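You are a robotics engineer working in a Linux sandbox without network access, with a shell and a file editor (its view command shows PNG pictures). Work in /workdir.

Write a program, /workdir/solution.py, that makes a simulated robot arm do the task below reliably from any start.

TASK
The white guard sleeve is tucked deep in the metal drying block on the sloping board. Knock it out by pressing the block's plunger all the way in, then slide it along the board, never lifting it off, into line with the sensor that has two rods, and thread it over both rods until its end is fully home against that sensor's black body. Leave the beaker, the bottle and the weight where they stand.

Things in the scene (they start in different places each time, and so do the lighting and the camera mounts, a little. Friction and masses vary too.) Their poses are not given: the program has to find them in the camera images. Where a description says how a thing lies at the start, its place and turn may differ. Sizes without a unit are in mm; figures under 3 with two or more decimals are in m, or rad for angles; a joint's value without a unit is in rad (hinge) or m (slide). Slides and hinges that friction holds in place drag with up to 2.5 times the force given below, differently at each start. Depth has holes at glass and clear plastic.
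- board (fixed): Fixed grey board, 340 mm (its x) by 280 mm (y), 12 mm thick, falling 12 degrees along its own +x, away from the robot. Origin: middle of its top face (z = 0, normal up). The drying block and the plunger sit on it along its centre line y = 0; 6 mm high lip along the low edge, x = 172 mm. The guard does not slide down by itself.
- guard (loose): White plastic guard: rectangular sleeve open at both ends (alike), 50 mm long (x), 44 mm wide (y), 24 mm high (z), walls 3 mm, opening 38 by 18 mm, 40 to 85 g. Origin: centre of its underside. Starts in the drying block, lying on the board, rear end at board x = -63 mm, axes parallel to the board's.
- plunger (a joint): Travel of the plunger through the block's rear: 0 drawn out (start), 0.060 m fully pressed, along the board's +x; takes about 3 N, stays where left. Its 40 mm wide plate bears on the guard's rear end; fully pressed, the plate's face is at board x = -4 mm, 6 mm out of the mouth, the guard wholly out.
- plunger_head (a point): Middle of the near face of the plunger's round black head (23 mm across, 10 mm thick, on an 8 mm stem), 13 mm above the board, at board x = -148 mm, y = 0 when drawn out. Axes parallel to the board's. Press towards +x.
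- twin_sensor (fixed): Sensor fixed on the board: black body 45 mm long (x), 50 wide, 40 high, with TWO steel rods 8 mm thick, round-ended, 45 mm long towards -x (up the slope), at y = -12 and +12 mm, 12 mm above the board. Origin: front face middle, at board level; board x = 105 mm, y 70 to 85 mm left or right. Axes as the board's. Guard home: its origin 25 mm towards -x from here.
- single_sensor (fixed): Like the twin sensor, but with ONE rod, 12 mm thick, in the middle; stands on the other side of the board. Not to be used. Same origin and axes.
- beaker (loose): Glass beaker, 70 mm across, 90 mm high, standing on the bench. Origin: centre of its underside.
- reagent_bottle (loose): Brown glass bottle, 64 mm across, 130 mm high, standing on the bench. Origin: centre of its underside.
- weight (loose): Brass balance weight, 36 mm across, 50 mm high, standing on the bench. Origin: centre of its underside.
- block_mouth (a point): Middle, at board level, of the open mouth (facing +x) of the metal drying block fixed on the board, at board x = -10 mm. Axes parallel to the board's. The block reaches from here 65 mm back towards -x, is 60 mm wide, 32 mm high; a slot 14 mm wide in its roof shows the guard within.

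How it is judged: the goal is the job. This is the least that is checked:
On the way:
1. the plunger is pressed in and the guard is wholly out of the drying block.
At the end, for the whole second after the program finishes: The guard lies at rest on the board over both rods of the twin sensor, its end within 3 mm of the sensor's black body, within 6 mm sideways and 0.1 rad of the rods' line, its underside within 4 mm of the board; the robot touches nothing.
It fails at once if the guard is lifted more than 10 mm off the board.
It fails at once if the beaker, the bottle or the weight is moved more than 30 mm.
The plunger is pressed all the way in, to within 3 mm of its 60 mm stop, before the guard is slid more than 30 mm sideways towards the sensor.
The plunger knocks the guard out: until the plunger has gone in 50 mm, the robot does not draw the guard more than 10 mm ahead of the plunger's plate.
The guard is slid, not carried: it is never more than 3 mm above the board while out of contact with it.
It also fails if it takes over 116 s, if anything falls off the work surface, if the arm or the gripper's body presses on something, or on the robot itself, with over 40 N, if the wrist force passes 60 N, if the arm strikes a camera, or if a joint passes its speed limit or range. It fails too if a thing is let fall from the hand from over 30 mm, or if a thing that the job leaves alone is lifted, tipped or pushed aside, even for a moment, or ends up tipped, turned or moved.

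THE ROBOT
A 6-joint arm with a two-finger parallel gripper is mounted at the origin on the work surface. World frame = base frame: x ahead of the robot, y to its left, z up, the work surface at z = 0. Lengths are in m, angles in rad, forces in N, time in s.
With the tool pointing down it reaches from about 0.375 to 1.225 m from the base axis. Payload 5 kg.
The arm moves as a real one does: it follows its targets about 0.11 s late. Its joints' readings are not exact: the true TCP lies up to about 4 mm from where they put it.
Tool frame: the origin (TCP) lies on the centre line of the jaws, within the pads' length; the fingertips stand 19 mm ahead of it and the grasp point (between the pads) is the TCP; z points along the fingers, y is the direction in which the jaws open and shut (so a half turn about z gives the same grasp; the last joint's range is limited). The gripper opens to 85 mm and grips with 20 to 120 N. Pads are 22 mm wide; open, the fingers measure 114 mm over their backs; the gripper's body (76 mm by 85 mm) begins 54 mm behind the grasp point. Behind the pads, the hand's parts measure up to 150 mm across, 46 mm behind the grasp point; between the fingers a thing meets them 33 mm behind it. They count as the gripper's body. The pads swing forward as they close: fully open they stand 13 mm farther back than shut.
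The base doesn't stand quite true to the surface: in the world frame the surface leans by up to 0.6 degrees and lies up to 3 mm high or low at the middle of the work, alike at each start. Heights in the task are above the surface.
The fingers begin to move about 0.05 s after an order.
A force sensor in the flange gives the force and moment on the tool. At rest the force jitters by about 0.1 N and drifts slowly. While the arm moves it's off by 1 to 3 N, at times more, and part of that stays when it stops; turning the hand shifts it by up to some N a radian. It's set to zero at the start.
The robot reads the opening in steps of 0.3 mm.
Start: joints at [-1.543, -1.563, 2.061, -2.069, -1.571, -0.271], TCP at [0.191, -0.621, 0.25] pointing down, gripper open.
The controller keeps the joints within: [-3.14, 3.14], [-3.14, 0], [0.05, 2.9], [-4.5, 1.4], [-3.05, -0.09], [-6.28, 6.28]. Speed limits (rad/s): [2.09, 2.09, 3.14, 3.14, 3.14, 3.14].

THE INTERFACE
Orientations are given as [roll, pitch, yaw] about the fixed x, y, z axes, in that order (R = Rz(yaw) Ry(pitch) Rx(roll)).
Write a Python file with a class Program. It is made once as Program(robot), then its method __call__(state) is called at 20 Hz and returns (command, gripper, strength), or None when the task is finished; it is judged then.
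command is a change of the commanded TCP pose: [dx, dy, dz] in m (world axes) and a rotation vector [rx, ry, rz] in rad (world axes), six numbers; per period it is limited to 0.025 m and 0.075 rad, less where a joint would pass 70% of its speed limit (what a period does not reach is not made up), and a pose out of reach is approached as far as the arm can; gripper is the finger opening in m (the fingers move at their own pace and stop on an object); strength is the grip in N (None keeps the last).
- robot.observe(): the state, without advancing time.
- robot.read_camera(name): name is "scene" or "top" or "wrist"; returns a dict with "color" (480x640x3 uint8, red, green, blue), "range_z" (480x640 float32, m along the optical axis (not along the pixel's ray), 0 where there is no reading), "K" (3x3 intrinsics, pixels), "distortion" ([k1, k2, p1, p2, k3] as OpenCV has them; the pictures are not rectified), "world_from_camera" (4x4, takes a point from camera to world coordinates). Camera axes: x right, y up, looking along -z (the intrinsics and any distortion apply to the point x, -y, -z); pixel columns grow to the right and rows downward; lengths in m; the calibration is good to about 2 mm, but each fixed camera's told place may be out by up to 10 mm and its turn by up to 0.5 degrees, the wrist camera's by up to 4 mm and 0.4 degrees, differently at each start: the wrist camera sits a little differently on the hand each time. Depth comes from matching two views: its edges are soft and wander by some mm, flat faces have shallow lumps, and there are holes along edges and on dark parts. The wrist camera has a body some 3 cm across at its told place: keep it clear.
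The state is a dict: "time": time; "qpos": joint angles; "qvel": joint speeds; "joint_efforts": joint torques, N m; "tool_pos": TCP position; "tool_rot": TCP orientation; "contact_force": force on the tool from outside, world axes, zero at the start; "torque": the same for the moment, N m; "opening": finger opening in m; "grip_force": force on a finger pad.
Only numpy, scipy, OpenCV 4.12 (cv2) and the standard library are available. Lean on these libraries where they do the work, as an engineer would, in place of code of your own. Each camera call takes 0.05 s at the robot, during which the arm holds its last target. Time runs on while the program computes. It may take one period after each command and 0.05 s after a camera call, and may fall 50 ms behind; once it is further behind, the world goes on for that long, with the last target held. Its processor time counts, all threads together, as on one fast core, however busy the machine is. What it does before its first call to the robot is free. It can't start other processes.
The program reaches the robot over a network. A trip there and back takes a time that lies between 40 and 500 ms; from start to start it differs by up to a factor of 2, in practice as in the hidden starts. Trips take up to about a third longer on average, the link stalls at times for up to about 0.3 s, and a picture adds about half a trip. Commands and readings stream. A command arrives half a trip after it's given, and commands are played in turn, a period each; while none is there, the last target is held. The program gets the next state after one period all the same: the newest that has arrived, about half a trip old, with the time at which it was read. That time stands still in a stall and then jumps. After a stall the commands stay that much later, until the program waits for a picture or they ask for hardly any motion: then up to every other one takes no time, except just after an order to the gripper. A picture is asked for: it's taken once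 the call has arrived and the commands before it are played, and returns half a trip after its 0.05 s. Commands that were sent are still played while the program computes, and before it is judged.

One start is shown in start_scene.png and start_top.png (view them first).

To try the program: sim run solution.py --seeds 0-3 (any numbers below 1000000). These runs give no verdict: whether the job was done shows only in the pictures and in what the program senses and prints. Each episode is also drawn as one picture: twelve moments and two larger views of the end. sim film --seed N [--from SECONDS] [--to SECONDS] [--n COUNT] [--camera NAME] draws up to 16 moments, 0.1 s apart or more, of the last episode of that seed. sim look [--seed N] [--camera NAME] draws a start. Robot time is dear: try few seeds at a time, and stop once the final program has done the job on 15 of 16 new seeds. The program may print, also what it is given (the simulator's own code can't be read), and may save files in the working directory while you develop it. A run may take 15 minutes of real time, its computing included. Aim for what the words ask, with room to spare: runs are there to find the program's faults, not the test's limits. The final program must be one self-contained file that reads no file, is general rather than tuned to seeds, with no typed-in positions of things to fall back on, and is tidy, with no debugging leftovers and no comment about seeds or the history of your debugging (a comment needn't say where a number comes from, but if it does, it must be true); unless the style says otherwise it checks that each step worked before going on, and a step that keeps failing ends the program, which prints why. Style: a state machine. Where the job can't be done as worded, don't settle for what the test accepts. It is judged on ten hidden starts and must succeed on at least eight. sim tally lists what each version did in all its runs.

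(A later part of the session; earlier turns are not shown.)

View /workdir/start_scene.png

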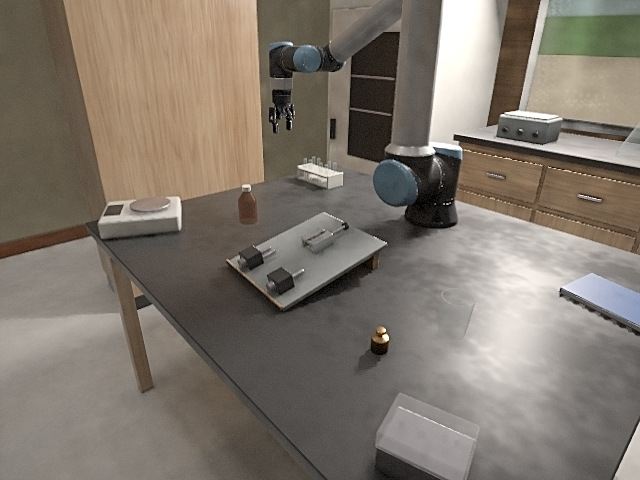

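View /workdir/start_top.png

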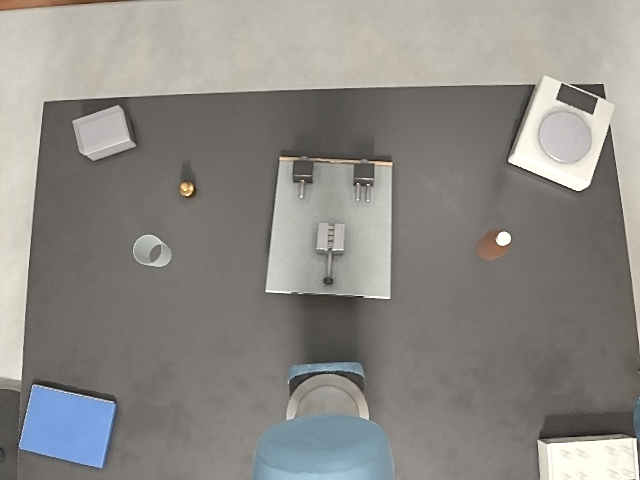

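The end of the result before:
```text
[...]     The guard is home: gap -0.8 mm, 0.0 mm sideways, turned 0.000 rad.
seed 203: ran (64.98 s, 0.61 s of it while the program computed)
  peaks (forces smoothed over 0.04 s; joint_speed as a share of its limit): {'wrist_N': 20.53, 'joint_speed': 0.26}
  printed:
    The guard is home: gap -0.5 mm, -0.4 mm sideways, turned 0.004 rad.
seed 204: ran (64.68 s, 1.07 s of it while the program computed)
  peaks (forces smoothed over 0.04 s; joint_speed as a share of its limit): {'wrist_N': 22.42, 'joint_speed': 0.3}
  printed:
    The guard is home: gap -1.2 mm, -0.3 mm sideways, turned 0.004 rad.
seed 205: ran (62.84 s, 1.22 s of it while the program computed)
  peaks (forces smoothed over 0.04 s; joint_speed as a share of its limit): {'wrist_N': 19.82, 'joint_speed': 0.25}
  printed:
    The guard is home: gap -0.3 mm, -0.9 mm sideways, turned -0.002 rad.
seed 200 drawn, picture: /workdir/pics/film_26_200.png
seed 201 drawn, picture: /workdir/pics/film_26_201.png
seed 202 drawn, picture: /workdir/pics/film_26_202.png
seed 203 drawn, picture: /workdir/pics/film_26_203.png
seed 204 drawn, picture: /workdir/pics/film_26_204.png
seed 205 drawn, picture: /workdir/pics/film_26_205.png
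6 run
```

```bash
cd /workdir; sim run solution.py --seeds 206-210 | grep -v drawn
```

View /workdir/pics/film_26_204.png

```text
seed 206: ran (63.25 s, 1.18 s of it while the program computed)
  peaks (forces smoothed over 0.04 s; joint_speed as a share of its limit): {'wrist_N': 20.84, 'joint_speed': 0.27}
  printed:
    The guard is home: gap -0.4 mm, -0.0 mm sideways, turned -0.004 rad.
seed 207: ran (78.63 s, 1.43 s of it while the program computed)
  peaks (forces smoothed over 0.04 s; joint_speed as a share of its limit): {'wrist_N': 20.47, 'joint_speed': 0.29}
  printed:
    The guard lies 122 mm farther down than the plunger can push it; fetching it from there.
    The guard is home: gap -0.7 mm, -0.3 mm sideways, turned 0.004 rad.
seed 208: ran (75.63 s, 0.67 s of it while the program computed)
  peaks (forces smoothed over 0.04 s; joint_speed as a share of its limit): {'wrist_N': 20.6, 'joint_speed': 0.29}
  printed:
    The guard lies 122 mm farther down than the plunger can push it; fetching it from there.
    The guard is home: gap -0.6 mm, -0.5 mm sideways, turned -0.002 rad.
seed 209: ran (70.63 s, 0.39 s of it while the program computed)
  peaks (forces smoothed over 0.04 s; joint_speed as a share of its limit): {'wrist_N': 21.19, 'joint_speed': 0.28}
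  printed:
    The guard is home: gap -0.9 mm, -0.4 mm sideways, turned -0.010 rad.
seed 210: ran (66.17 s, 0.91 s of it while the program computed)
  peaks (forces smoothed over 0.04 s; joint_speed as a share of its limit): {'wrist_N': 19.91, 'joint_speed': 0.28}
  printed:
    The guard is home: gap -0.2 mm, 0.3 mm sideways, turned -0.006 rad.
5 run
```

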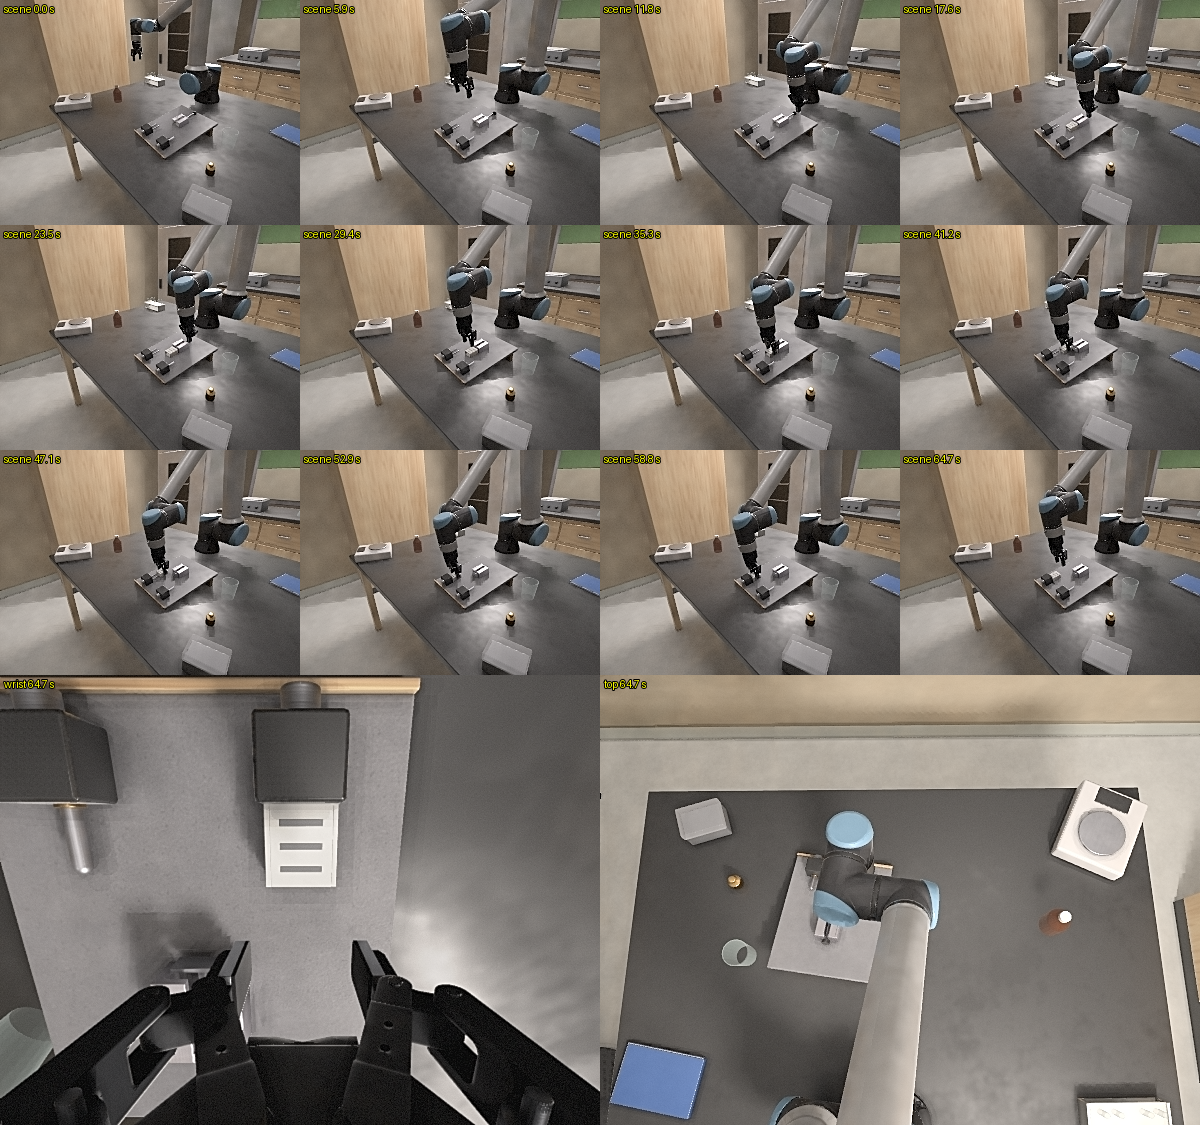

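```bash
cd /workdir; sim run solution.py --seeds 211-215 | grep -v drawn; python3 -c "
import cv2,glob,numpy as np
t=[]
for s in range(200,216):
    a=cv2.imread(sorted(glob.glob(f'pics/film_*_{s}.png'))[-1]); w=cv2.resize(a[675:,:600],(400,300)); cv2.putText(w,str(s),(330,290),0,.8,(0,255,255),2)
    t.append(np.vstack([w,np.hstack([cv2.resize(a[:225,:300],(200,150)),cv2.resize(a[450:675,900:],(200,150))])]))
cv2.imwrite('m.png',np.vstack([np.hstack(t[i:i+4]) for i in range(0,16,4)]))"; sim tally
```

View /workdir/m.png

```text
seed 211: ran (78.76 s, 0.42 s of it while the program computed)
  peaks (forces smoothed over 0.04 s; joint_speed as a share of its limit): {'wrist_N': 20.59, 'joint_speed': 0.29}
  printed:
    The guard lies 123 mm farther down than the plunger can push it; fetching it from there.
    The guard is home: gap -0.4 mm, -0.6 mm sideways, turned -0.001 rad.
seed 212: ran (82.46 s, 0.72 s of it while the program computed)
  peaks (forces smoothed over 0.04 s; joint_speed as a share of its limit): {'wrist_N': 21.33, 'joint_speed': 0.29}
  printed:
    The guard lies 122 mm farther down than the plunger can push it; fetching it from there.
    The guard is home: gap -0.4 mm, -0.2 mm sideways, turned 0.001 rad.
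seed 213: ran (66.29 s, 0.91 s of it while the program computed)
  peaks (forces smoothed over 0.04 s; joint_speed as a share of its limit): {'wrist_N': 20.67, 'joint_speed': 0.31}
  printed:
    The guard is home: gap -0.6 mm, -0.7 mm sideways, turned -0.006 rad.
seed 214: ran (67.29 s, 0.57 s of it while the program computed)
  peaks (forces smoothed over 0.04 s; joint_speed as a share of its limit): {'wrist_N': 22.32, 'joint_speed': 0.28}
  printed:
    The guard is home: gap -0.8 mm, -0.2 mm sideways, turned -0.000 rad.
seed 215: ran (70.47 s, 1.18 s of it while the program computed)
  peaks (forces smoothed over 0.04 s; joint_speed as a share of its limit): {'wrist_N': 20.0, 'joint_speed': 0.28}
  printed:
    The guard is home: gap -0.3 mm, -0.5 mm sideways, turned -0.006 rad.
5 run
version 1, probe0.py: 3 runs, on seeds 1-3; peak wrist force 0 N, highest fall 0 mm, largest shift of a thing to be left alone 0 mm
version 2, probe1.py: 1 runs, on seeds 1; peak wrist force 50 N, highest fall 0 mm, largest shift of a thing to be left alone 0 mm
version 3, probe2.py: 1 runs, on seeds 2; peak wrist force 34 N, highest fall 0 mm, largest shift of a thing to be left alone 0 mm
version 4, dbg.py: 2 runs, on seeds 0-1; peak wrist force 43 N, highest fall 0 mm, largest shift of a thing to be left alone 0 mm
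version 5, dbg.py: 4 runs, on seeds 1-4; peak wrist force 21 N, highest fall 0 mm, largest shift of a thing to be left alone 0 mm
version 6, dbg.py: 1 runs, on seeds 5; peak wrist force 20 N, highest fall 0 mm, largest shift of a thing to be left alone 0 mm
version 7, solution.py: 4 runs, on seeds 100-103; peak wrist force 21 N, highest fall 0 mm, largest shift of a thing to be left alone 0 mm
version 8, dbg.py: 2 runs, on seeds 102-103; peak wrist force 18 N, highest fall 0 mm, largest shift of a thing to be left alone 0 mm
version 9, dbg.py: 2 runs, on seeds 102-103; peak wrist force 20 N, highest fall 0 mm, largest shift of a thing to be left alone 0 mm
version 10, solution.py as it stands: 16 runs, on seeds 200-215; peak wrist force 22 N, highest fall 0 mm, largest shift of a thing to be left alone 0 mm
```

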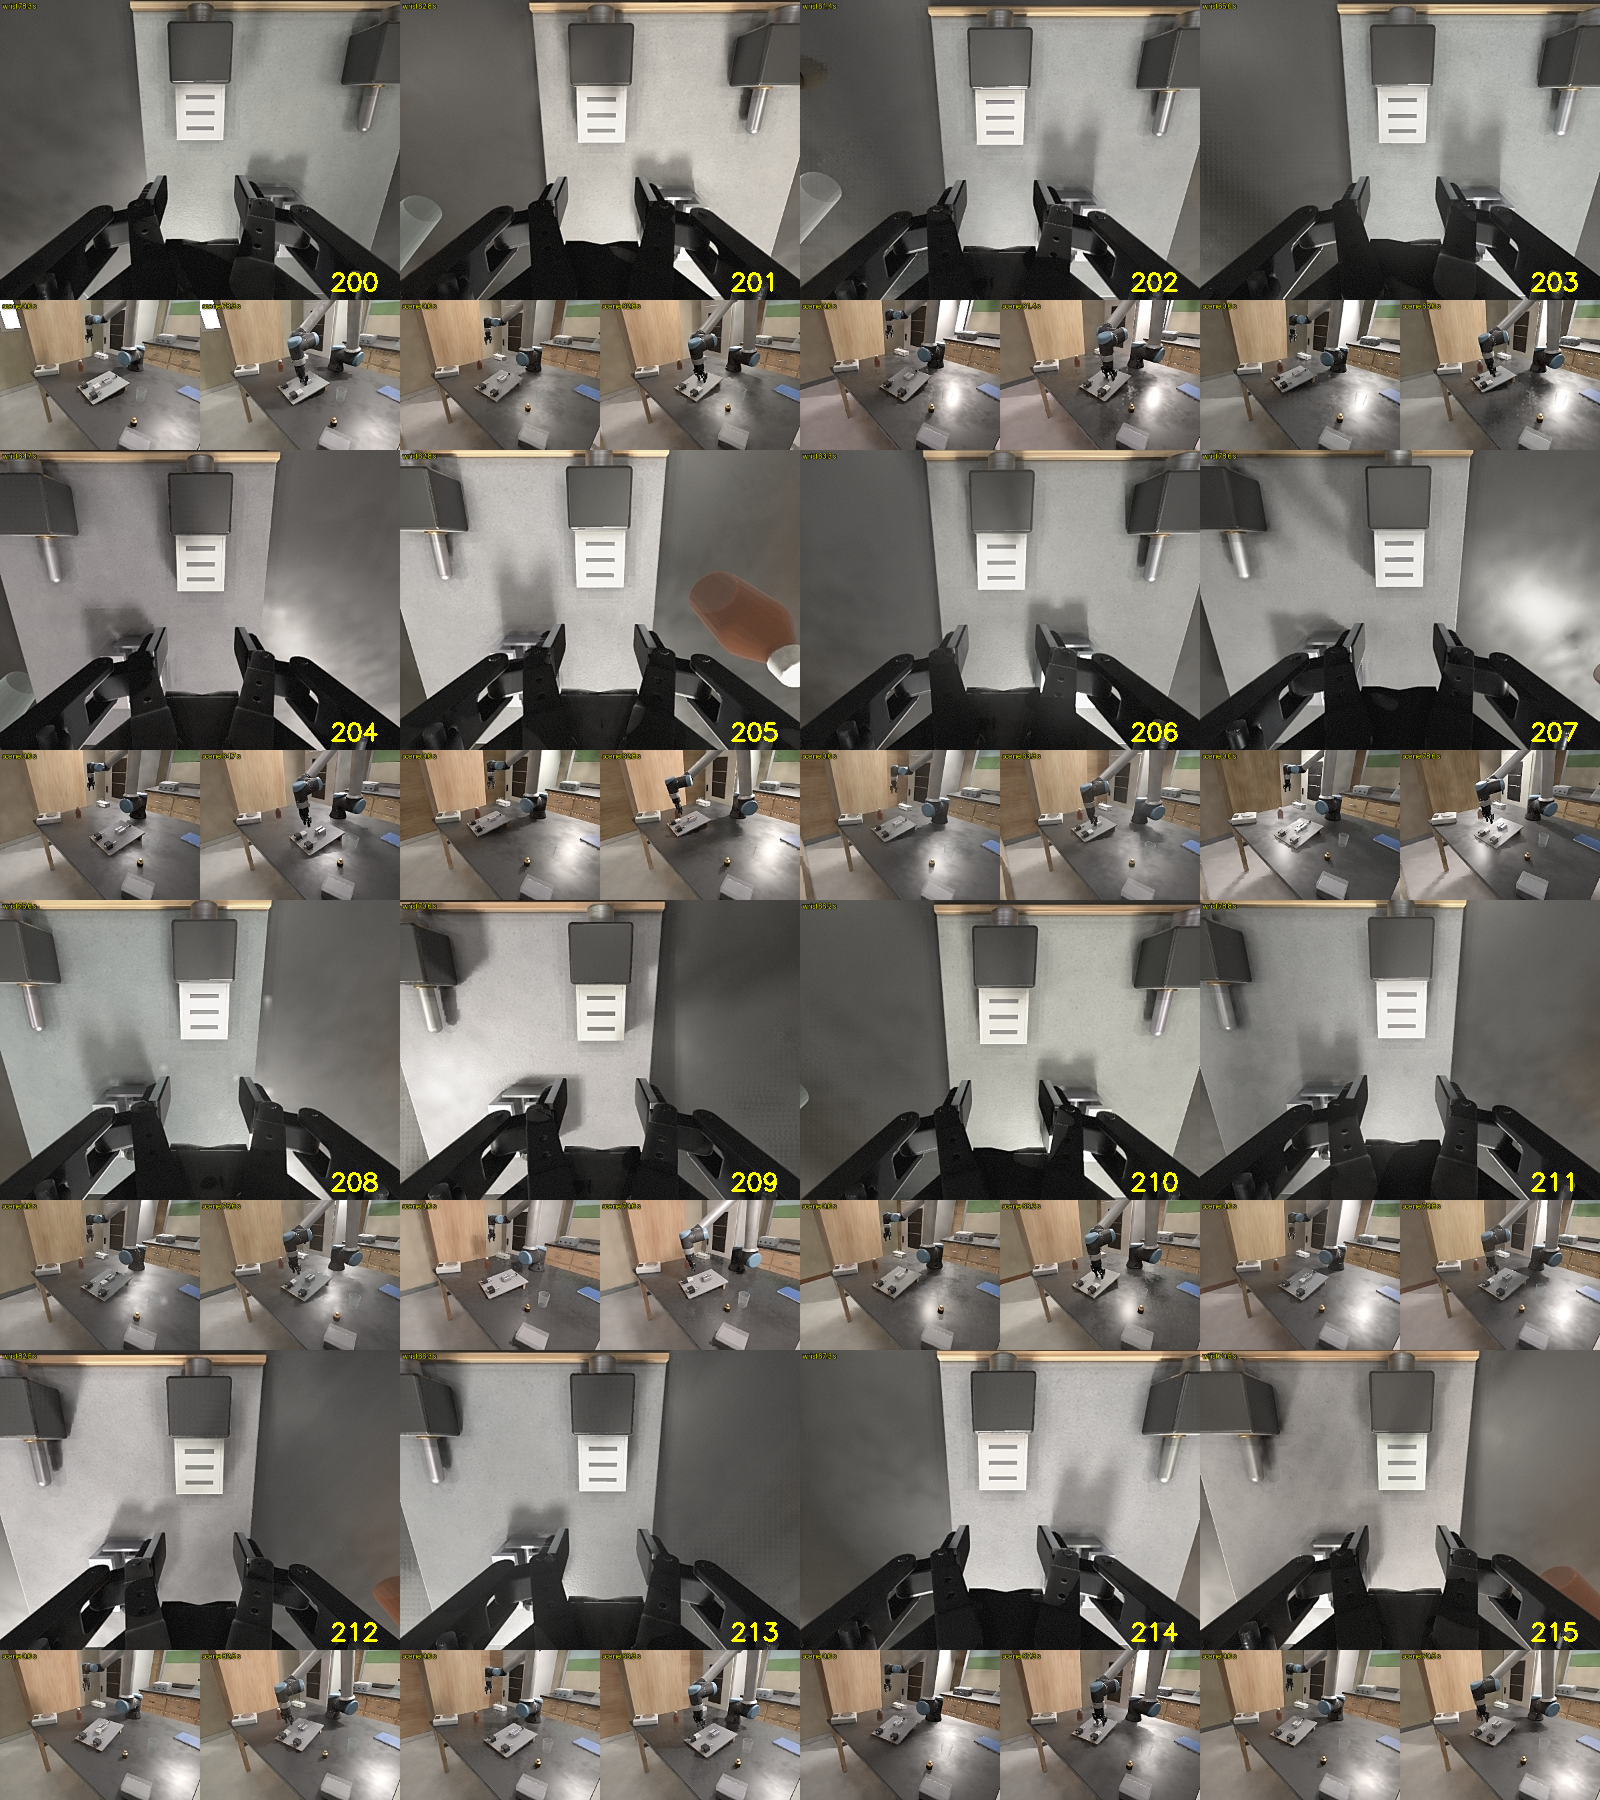

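```bash
cd /workdir; for s in 200 207 208 211 212; do sim film --seed $s --from 0 --to 7.5 --n 4 --camera wrist; sim film --seed $s --from 0 --to 3 --n 4 --camera top; done > f.txt; python3 -c "
import cv2,numpy as np
f=[l.split()[-1] for l in open('f.txt')]
a=[cv2.imread(x) for x in f]; print(a[0].shape)
a=[cv2.resize(x,(900,int(x.shape[0]*900/x.shape[1]))) for x in a]
cv2.imwrite('m.png',np.vstack([np.hstack([a[i+1],a[i]]) for i in range(0,10,2)]))"; python3 -m pyflakes solution.py 2>&1 | head; awk 'length>100' solution.py; grep -n -i "seed\|open(" solution.py
```

View /workdir/m.png

```text
(900, 1200, 3)
```

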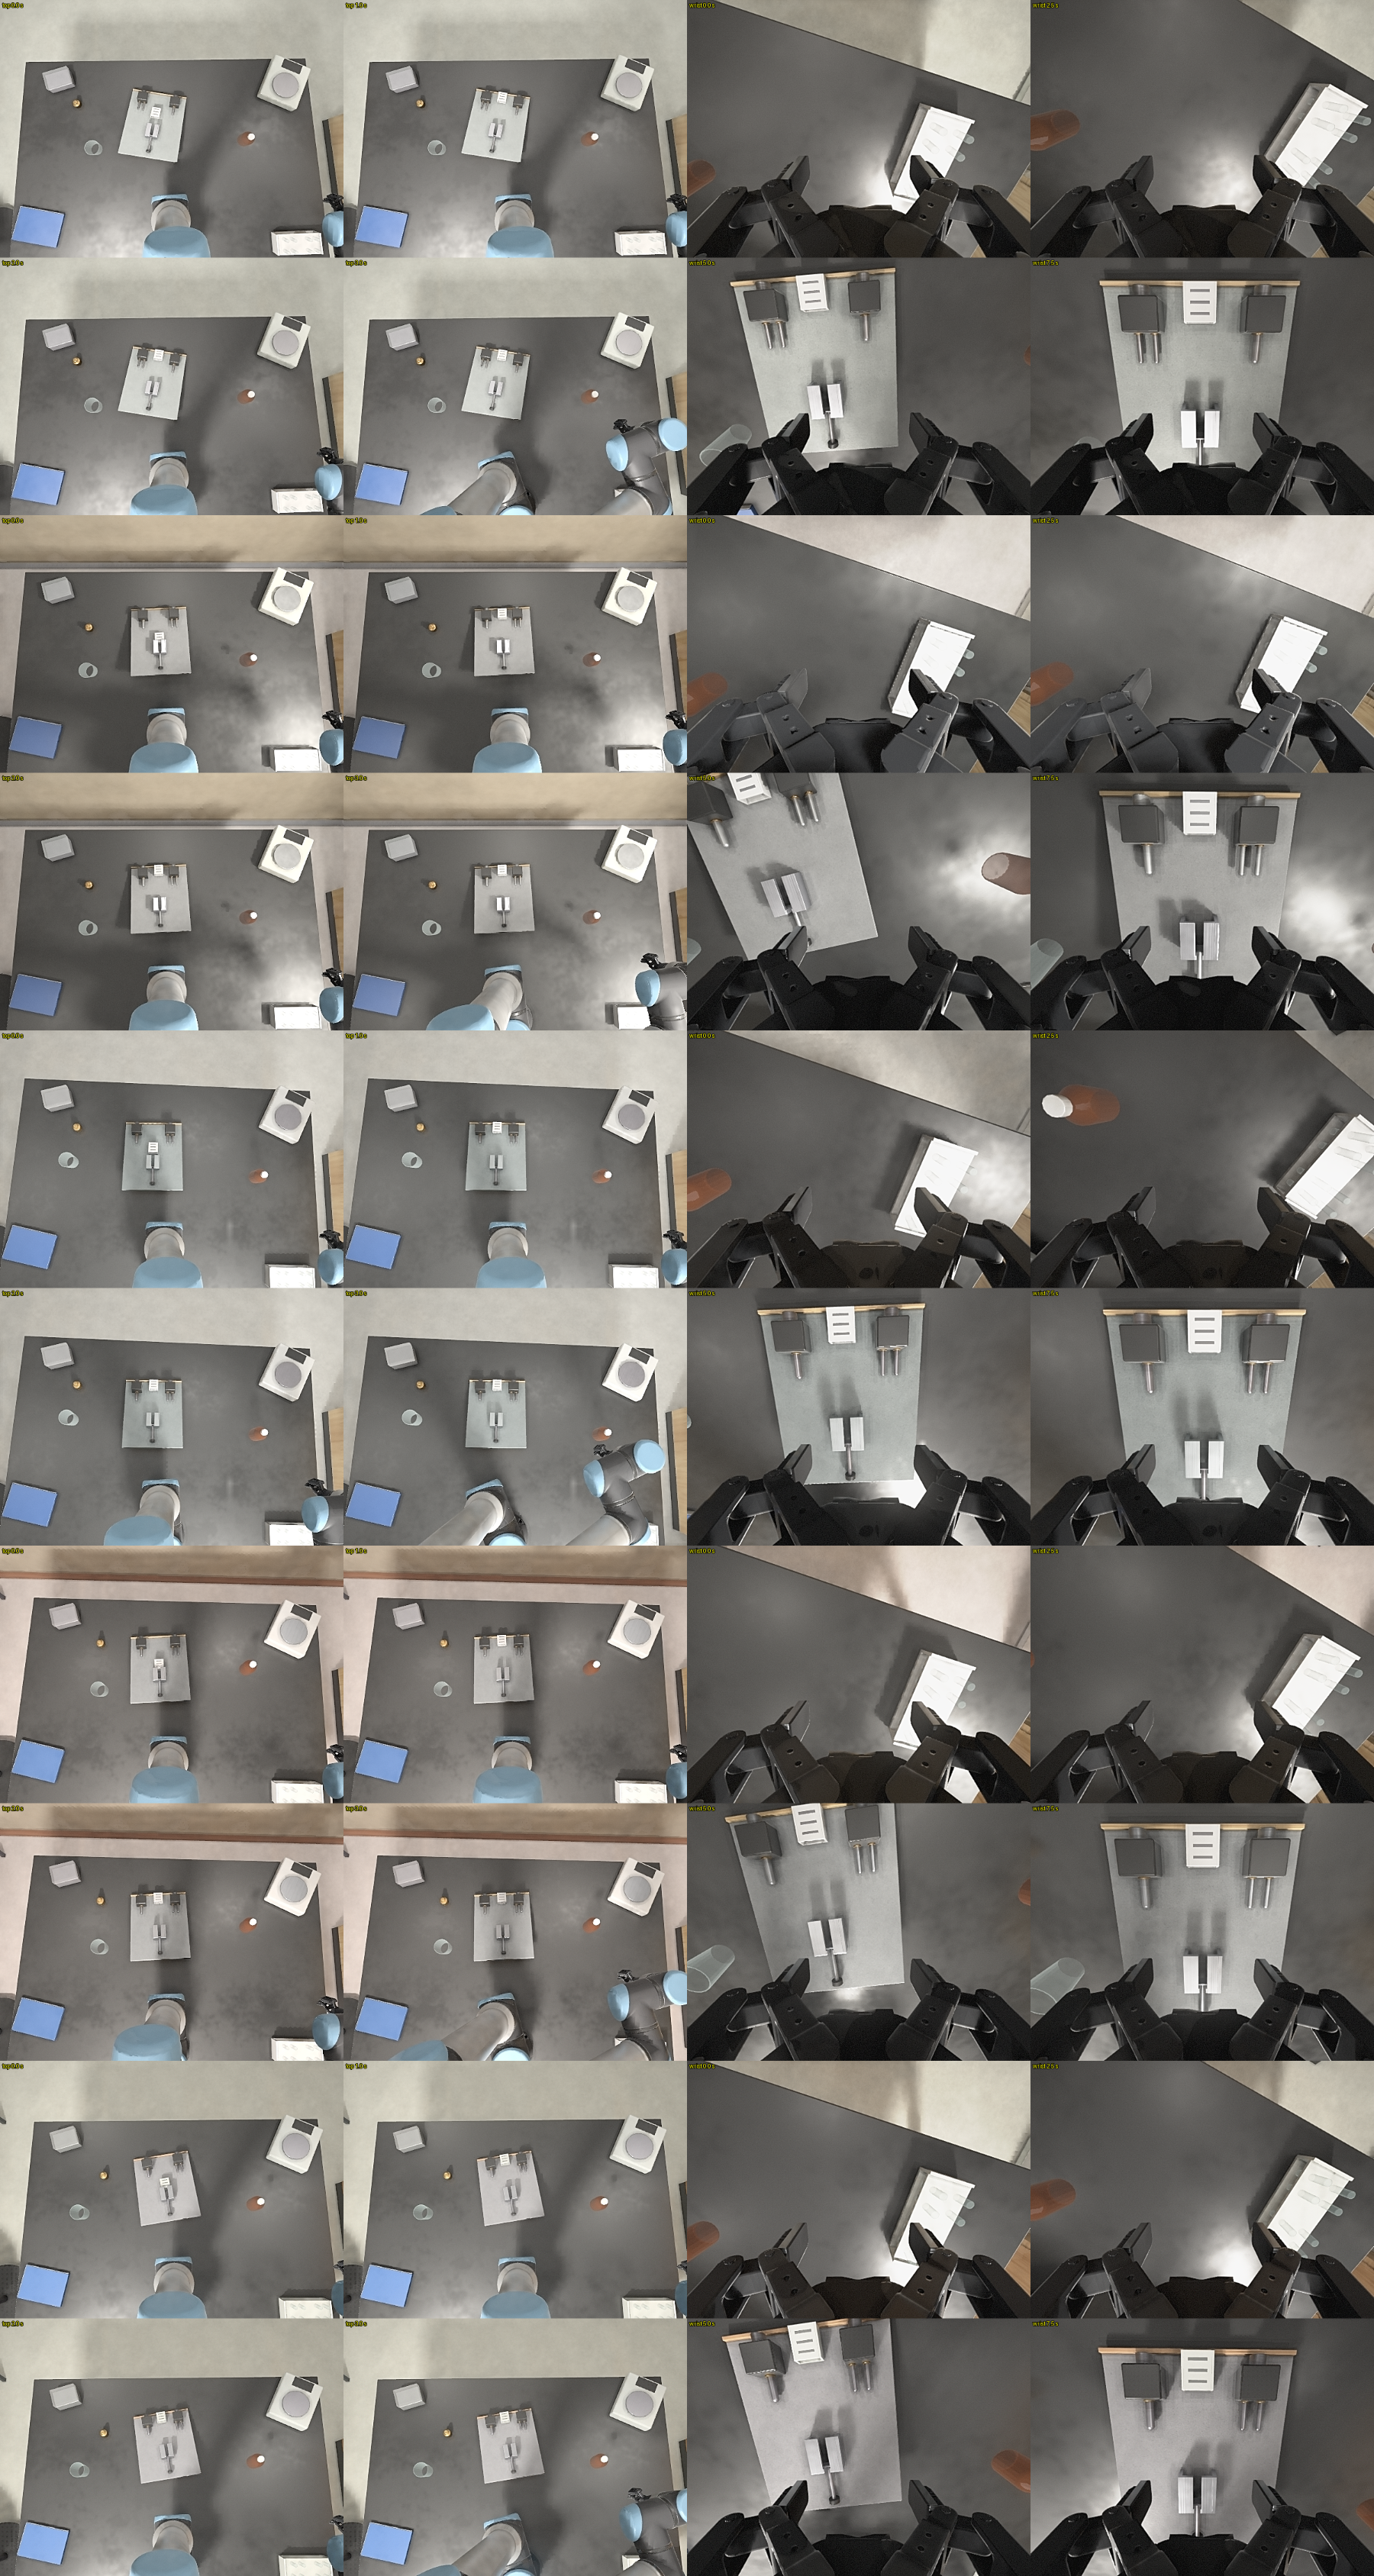

